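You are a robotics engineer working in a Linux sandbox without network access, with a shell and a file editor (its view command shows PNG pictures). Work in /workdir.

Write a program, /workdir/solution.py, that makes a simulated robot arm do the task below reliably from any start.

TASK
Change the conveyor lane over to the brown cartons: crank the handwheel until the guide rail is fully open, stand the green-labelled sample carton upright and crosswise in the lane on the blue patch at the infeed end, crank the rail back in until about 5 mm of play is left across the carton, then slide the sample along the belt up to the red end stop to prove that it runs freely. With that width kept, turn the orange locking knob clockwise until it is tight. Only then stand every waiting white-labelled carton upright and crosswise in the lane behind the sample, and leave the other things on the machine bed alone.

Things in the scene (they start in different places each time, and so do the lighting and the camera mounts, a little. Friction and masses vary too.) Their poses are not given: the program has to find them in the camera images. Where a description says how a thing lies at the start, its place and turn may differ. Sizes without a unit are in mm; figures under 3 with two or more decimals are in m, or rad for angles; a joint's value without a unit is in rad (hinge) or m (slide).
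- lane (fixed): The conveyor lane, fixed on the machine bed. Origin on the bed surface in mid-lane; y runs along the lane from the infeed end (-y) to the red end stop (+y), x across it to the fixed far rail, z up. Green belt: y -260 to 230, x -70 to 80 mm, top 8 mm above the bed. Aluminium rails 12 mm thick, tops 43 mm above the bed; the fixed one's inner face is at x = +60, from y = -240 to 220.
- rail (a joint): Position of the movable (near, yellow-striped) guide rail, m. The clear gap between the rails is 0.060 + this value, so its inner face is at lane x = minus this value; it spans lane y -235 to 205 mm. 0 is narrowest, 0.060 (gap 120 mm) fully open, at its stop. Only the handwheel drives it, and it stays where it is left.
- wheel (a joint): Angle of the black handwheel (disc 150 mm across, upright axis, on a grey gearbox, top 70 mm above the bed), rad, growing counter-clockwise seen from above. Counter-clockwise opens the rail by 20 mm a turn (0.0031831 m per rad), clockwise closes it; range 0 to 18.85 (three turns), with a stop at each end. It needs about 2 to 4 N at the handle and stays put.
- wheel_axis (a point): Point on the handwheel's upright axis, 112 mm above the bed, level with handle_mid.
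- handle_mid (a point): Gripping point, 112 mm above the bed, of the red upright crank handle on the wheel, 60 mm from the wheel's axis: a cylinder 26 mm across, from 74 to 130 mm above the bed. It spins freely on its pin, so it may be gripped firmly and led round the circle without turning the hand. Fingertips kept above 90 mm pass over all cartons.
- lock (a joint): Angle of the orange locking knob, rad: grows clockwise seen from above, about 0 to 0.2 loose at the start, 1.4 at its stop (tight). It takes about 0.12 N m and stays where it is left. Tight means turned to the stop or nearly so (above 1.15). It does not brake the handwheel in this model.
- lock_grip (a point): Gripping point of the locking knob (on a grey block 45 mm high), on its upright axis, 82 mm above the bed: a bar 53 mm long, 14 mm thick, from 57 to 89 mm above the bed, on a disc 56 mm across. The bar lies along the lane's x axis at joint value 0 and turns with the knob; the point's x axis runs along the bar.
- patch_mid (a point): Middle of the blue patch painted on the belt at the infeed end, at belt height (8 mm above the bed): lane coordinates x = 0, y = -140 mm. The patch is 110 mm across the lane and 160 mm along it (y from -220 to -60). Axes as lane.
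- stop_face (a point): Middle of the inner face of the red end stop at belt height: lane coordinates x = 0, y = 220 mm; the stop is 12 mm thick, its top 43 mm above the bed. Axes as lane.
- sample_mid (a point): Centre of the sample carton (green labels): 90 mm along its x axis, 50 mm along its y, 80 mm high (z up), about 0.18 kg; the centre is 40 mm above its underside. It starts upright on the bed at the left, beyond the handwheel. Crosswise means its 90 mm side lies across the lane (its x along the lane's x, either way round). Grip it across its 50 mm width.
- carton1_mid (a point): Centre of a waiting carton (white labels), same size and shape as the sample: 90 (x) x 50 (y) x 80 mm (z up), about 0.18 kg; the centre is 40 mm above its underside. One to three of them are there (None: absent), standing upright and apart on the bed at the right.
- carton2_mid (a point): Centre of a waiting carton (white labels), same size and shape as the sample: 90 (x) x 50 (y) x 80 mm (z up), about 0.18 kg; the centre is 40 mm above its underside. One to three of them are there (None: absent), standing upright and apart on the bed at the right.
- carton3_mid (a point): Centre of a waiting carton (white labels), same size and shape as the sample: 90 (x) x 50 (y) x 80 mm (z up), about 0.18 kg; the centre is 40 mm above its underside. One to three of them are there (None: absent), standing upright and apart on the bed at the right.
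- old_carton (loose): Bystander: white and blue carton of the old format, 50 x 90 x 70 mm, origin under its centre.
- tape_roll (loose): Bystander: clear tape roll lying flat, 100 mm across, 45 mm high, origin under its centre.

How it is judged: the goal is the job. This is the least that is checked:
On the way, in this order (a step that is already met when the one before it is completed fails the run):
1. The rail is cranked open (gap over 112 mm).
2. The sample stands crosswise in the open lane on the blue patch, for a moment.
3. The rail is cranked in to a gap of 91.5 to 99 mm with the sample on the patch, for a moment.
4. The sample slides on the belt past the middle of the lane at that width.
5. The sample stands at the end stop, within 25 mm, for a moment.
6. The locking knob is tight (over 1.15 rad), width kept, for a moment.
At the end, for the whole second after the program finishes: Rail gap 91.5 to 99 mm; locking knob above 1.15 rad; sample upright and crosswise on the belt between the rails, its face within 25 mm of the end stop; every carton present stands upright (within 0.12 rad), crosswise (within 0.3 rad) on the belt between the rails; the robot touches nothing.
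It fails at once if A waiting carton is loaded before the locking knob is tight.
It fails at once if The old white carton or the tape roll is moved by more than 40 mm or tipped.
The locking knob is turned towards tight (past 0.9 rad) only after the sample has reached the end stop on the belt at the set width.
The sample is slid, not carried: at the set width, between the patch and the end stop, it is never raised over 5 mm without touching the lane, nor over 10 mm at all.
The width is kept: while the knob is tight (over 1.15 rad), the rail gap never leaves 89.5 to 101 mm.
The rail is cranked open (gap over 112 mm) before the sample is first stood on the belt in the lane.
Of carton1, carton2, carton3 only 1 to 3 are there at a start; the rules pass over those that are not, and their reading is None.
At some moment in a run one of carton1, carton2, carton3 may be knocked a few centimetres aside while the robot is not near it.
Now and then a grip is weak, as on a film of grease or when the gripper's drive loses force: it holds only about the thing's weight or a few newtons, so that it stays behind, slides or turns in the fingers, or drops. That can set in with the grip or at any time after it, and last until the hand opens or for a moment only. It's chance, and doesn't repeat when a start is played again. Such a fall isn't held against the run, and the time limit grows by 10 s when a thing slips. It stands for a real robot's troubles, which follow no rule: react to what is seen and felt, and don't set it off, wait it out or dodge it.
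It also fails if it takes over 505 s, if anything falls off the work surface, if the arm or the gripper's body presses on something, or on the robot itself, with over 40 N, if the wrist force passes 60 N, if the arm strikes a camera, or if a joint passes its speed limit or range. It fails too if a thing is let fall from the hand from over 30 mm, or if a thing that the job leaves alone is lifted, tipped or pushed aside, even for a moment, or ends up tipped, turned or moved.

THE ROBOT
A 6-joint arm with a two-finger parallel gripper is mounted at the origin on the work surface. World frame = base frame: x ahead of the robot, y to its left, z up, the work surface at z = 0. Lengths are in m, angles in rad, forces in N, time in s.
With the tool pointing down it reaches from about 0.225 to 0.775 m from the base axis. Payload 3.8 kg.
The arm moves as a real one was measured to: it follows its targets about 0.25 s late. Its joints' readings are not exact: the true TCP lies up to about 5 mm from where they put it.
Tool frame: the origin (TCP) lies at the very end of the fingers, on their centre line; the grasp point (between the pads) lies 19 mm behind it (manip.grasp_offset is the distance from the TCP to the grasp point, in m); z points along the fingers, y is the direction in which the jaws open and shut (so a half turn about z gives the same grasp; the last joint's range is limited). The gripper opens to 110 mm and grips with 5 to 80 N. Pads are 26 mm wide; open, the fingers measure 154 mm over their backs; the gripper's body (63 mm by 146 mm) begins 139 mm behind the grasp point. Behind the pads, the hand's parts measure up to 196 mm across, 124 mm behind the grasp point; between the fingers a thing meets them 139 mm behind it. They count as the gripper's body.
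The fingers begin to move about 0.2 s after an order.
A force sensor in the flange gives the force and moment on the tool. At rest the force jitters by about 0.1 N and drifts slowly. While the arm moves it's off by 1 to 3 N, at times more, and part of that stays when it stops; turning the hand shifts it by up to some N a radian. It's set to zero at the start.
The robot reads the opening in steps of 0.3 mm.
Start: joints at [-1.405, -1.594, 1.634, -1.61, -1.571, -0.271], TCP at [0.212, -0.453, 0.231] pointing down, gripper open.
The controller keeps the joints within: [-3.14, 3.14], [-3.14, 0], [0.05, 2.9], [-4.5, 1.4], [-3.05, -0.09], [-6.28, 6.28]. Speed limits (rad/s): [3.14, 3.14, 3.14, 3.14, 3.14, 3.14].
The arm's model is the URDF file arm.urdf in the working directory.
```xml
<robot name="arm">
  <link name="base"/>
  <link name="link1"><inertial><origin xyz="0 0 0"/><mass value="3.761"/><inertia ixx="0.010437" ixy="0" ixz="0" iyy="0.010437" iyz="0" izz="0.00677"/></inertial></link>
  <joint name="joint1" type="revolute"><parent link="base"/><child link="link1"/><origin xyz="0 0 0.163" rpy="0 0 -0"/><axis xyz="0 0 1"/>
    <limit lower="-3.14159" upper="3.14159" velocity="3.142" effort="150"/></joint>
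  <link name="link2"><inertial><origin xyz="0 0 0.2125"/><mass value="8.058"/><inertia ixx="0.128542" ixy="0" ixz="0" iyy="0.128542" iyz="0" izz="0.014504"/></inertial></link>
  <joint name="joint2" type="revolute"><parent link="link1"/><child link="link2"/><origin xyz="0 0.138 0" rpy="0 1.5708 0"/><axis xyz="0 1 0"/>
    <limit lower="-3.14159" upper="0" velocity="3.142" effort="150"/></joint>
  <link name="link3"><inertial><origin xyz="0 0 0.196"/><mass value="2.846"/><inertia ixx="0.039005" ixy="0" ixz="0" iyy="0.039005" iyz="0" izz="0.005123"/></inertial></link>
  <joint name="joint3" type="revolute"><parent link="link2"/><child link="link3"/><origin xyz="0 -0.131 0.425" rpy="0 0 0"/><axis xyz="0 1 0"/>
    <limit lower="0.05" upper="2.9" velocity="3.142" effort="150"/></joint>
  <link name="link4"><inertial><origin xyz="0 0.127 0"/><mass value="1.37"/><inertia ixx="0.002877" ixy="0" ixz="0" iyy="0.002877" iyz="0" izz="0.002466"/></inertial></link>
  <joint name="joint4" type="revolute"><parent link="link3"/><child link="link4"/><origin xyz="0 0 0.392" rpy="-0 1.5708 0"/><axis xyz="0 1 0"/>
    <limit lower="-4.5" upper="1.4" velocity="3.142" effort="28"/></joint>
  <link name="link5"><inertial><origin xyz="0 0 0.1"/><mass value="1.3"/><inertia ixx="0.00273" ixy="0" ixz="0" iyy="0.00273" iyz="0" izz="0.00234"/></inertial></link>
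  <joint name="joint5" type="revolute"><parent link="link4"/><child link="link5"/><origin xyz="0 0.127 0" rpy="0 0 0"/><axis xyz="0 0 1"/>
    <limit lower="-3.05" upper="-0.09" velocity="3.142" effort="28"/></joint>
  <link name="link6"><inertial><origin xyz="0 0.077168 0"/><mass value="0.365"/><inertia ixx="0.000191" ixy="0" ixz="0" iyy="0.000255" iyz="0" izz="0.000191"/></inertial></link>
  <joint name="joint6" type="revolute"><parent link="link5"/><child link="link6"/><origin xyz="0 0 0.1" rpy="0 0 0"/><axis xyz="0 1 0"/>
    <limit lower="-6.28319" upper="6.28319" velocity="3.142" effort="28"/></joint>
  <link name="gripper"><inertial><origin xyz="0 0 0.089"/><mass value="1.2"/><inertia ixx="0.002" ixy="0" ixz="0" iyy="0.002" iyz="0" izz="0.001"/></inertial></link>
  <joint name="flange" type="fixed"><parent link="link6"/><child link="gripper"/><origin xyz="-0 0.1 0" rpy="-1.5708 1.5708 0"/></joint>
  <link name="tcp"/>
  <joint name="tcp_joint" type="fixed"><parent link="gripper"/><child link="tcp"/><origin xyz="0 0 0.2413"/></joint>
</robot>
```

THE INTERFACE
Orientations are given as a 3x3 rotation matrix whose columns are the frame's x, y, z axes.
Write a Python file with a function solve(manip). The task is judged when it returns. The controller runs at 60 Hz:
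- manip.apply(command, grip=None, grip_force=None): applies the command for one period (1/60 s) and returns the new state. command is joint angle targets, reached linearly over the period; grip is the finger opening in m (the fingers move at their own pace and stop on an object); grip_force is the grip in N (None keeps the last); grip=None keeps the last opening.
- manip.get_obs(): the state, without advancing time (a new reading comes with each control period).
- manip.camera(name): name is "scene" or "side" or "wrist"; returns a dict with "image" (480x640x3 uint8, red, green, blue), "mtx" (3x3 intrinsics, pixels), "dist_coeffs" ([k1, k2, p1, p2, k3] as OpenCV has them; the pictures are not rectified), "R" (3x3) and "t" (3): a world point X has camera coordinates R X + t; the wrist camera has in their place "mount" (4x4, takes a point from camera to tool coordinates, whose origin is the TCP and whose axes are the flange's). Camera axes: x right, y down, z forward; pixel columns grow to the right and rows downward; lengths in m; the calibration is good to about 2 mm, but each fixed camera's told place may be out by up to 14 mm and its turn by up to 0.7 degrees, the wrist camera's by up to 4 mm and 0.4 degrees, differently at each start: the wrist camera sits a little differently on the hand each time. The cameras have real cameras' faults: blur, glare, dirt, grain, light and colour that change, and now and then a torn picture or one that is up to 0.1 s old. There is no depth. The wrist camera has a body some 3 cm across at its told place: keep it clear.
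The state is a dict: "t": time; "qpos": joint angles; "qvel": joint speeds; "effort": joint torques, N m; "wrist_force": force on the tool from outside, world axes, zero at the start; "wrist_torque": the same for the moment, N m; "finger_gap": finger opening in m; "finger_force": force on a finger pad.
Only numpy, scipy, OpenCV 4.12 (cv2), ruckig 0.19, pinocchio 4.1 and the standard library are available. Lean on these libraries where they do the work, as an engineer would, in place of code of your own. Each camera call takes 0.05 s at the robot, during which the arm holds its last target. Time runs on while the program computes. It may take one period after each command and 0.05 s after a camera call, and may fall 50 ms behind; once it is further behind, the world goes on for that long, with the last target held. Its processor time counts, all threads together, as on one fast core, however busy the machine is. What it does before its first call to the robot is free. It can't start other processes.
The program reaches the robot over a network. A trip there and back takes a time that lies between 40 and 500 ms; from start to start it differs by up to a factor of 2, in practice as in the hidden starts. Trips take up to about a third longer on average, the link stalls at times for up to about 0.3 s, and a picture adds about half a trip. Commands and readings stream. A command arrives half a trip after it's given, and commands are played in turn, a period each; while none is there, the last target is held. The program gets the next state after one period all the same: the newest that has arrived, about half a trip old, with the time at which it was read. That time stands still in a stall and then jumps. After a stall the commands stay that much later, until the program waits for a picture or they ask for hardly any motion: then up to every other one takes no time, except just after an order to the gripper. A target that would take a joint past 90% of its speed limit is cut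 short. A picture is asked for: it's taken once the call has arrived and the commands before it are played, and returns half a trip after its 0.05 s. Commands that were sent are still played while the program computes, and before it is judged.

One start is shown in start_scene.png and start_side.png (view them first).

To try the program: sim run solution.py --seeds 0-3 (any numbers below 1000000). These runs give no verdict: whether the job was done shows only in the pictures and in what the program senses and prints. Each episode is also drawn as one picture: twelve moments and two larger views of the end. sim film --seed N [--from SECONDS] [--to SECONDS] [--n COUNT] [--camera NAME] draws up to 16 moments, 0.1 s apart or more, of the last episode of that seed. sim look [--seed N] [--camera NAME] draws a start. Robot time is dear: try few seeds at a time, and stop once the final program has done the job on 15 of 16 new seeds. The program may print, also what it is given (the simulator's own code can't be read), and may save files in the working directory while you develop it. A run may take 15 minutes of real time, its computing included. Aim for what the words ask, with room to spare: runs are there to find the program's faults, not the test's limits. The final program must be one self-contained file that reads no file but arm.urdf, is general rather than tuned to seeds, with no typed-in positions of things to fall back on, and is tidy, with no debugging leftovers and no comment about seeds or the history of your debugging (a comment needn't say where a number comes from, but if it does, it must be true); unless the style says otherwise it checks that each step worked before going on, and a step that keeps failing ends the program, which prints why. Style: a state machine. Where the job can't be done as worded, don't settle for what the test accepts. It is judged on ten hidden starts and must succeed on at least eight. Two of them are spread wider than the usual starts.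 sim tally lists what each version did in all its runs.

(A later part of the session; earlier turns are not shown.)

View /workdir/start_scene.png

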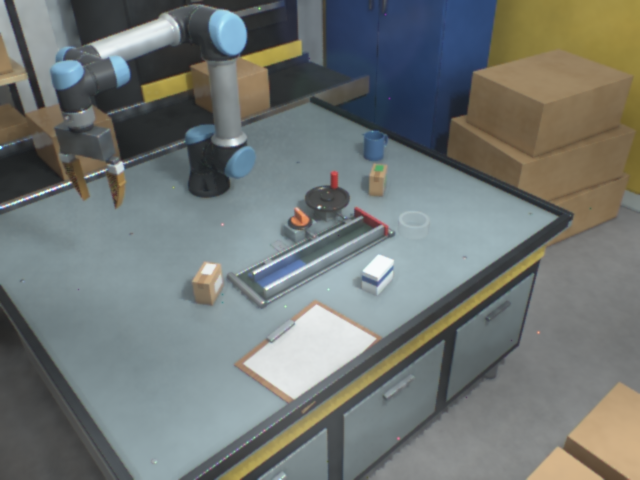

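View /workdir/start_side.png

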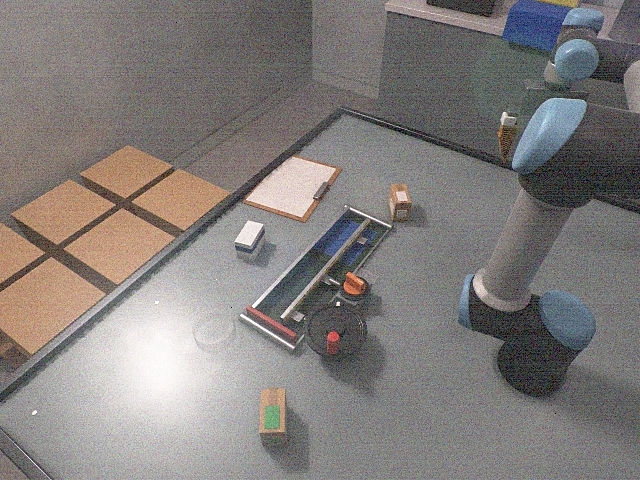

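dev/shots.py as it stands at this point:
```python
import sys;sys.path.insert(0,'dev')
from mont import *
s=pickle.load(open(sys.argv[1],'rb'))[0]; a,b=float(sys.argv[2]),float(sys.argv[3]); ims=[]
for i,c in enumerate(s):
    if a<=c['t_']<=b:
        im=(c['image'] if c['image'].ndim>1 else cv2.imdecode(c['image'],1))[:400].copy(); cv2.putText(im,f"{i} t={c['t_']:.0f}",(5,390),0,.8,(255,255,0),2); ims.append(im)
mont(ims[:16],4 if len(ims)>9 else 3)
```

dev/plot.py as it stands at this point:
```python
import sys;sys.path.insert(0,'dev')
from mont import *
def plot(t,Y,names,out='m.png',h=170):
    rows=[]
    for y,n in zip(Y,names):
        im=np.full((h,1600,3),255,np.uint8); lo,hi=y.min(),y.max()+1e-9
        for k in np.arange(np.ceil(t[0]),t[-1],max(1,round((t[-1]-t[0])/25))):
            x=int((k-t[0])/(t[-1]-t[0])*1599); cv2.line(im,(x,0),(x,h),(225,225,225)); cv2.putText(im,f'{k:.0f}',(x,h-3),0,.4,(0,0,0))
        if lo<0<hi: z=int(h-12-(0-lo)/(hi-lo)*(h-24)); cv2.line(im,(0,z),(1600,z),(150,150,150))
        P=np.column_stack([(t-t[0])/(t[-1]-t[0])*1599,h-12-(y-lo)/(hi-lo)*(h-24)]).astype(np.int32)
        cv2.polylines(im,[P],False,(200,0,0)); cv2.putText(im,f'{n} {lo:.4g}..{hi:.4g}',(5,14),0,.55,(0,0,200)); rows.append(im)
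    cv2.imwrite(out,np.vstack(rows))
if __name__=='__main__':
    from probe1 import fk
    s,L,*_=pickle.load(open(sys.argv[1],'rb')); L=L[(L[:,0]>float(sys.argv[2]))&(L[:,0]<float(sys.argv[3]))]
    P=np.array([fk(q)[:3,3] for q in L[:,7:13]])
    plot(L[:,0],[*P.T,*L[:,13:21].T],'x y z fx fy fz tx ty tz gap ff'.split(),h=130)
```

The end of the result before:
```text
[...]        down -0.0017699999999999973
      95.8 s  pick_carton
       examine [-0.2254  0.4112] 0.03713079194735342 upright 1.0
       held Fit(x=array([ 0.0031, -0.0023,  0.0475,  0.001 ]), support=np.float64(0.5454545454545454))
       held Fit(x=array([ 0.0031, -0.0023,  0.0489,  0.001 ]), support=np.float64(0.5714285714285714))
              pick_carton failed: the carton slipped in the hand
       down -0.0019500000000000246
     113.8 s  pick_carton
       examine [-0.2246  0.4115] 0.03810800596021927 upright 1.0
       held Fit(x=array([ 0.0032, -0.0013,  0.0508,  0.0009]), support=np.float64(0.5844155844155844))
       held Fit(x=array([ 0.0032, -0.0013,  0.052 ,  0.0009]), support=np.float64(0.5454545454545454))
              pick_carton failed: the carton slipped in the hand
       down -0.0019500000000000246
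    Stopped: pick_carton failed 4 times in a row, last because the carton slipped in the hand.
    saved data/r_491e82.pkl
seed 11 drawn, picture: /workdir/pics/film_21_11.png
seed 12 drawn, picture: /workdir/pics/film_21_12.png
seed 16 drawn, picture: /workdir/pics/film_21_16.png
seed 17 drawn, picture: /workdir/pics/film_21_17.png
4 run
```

```bash
cd /workdir; sim film --seed 11 --from 126 --to 137.8 --n 12 --camera side; sim film --seed 11 --from 130 --to 137.8 --n 12 --camera wrist; python3 dev/shots.py data/r_491e82.pkl 0 13; cp m.png m1.png;  python3 dev/shots.py data/r_491e82.pkl 62 105; cp m.png m2.png; python3 dev/plot.py data/r_3d79b6.pkl 118 144; ls -t pics | head -3
```

View /workdir/m1.png

View /workdir/m2.png

View /workdir/m.png

```text
picture: /workdir/pics/part_0_11.png
picture: /workdir/pics/part_1_11.png
part_1_11.png
part_0_11.png
film_21_17.png
```

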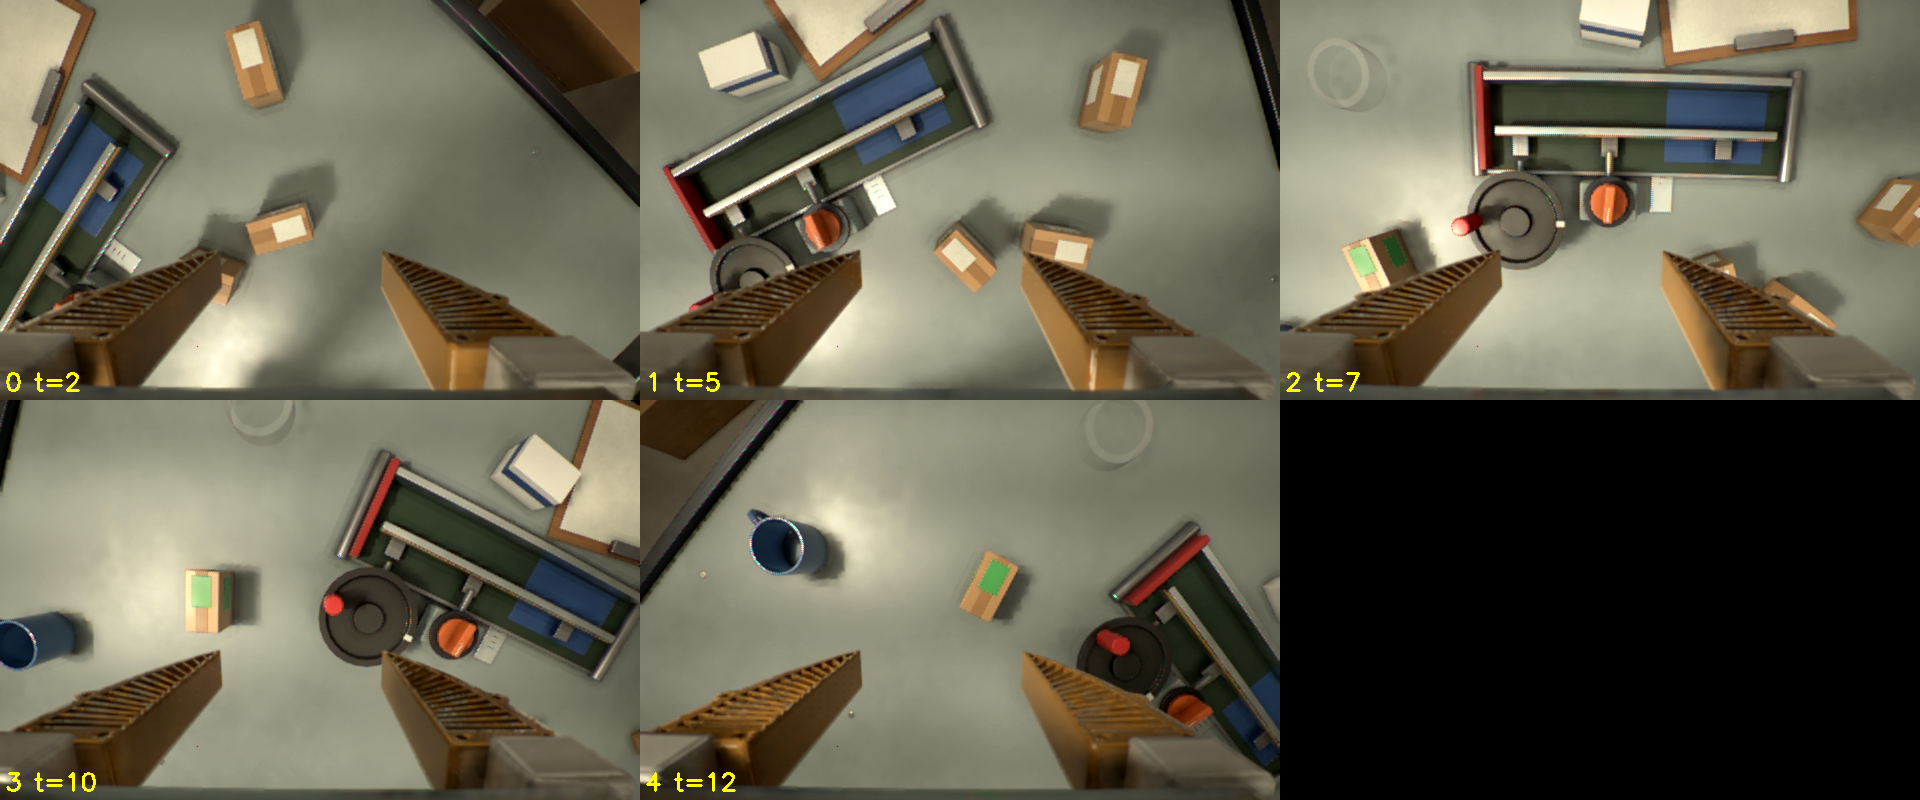

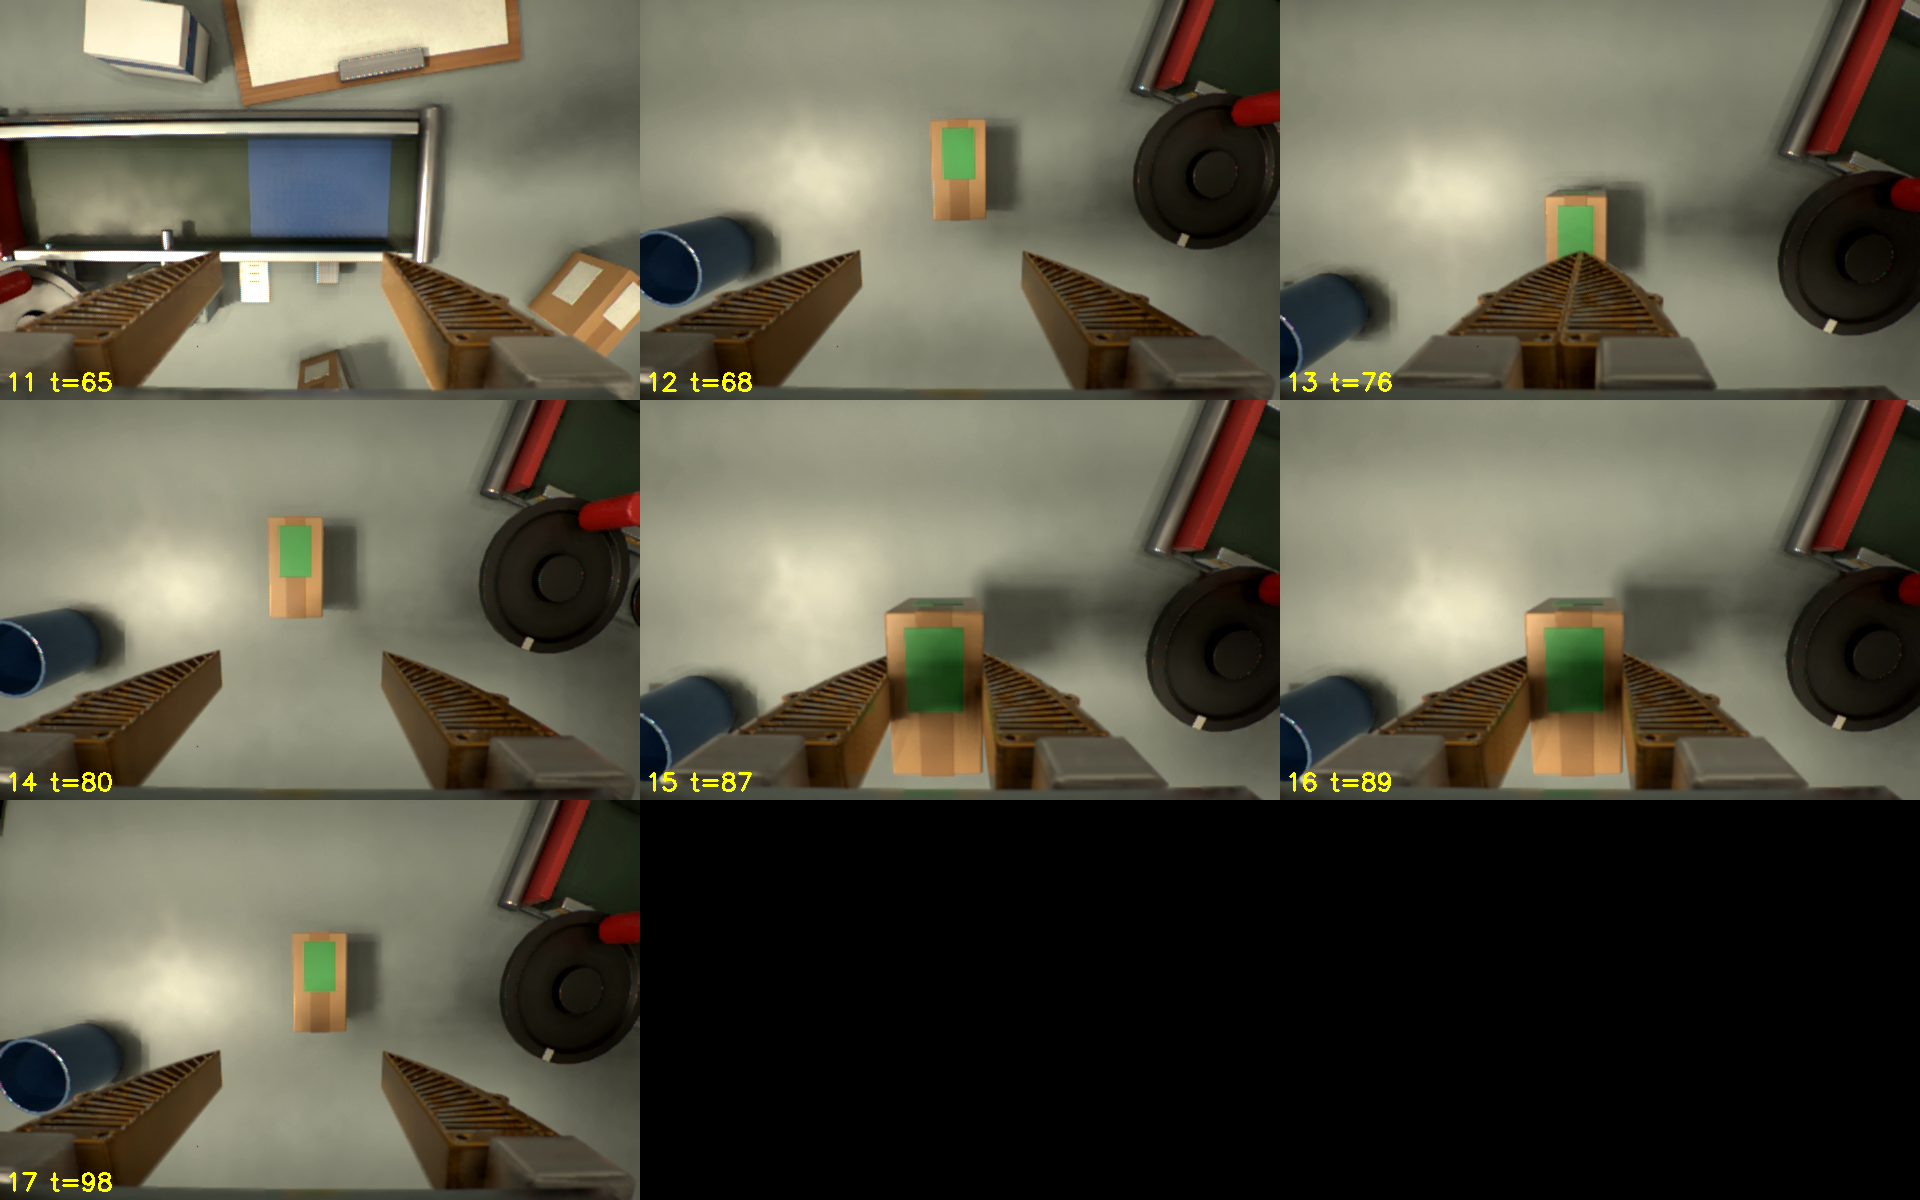

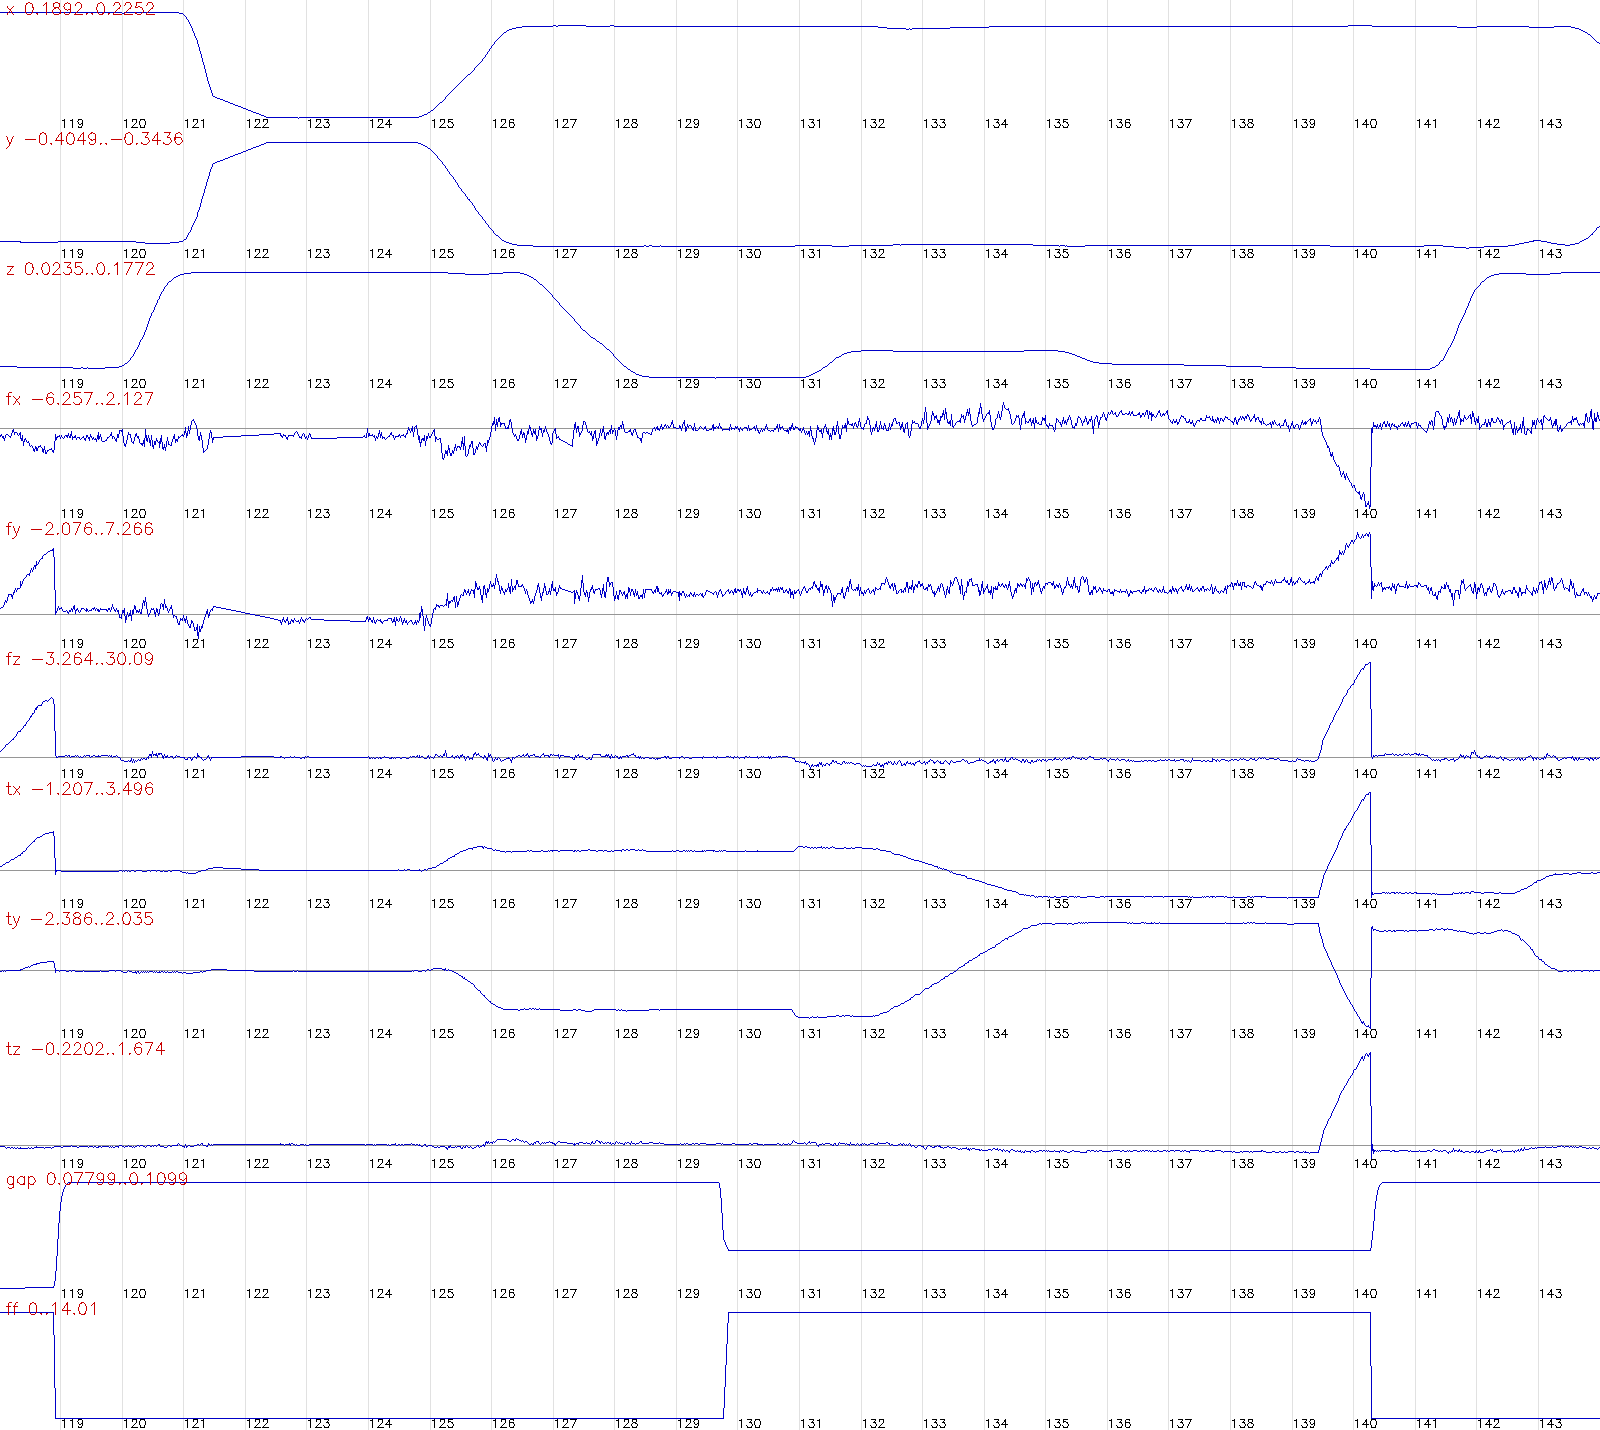

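View /workdir/pics/part_0_11.png

View /workdir/pics/part_1_11.png

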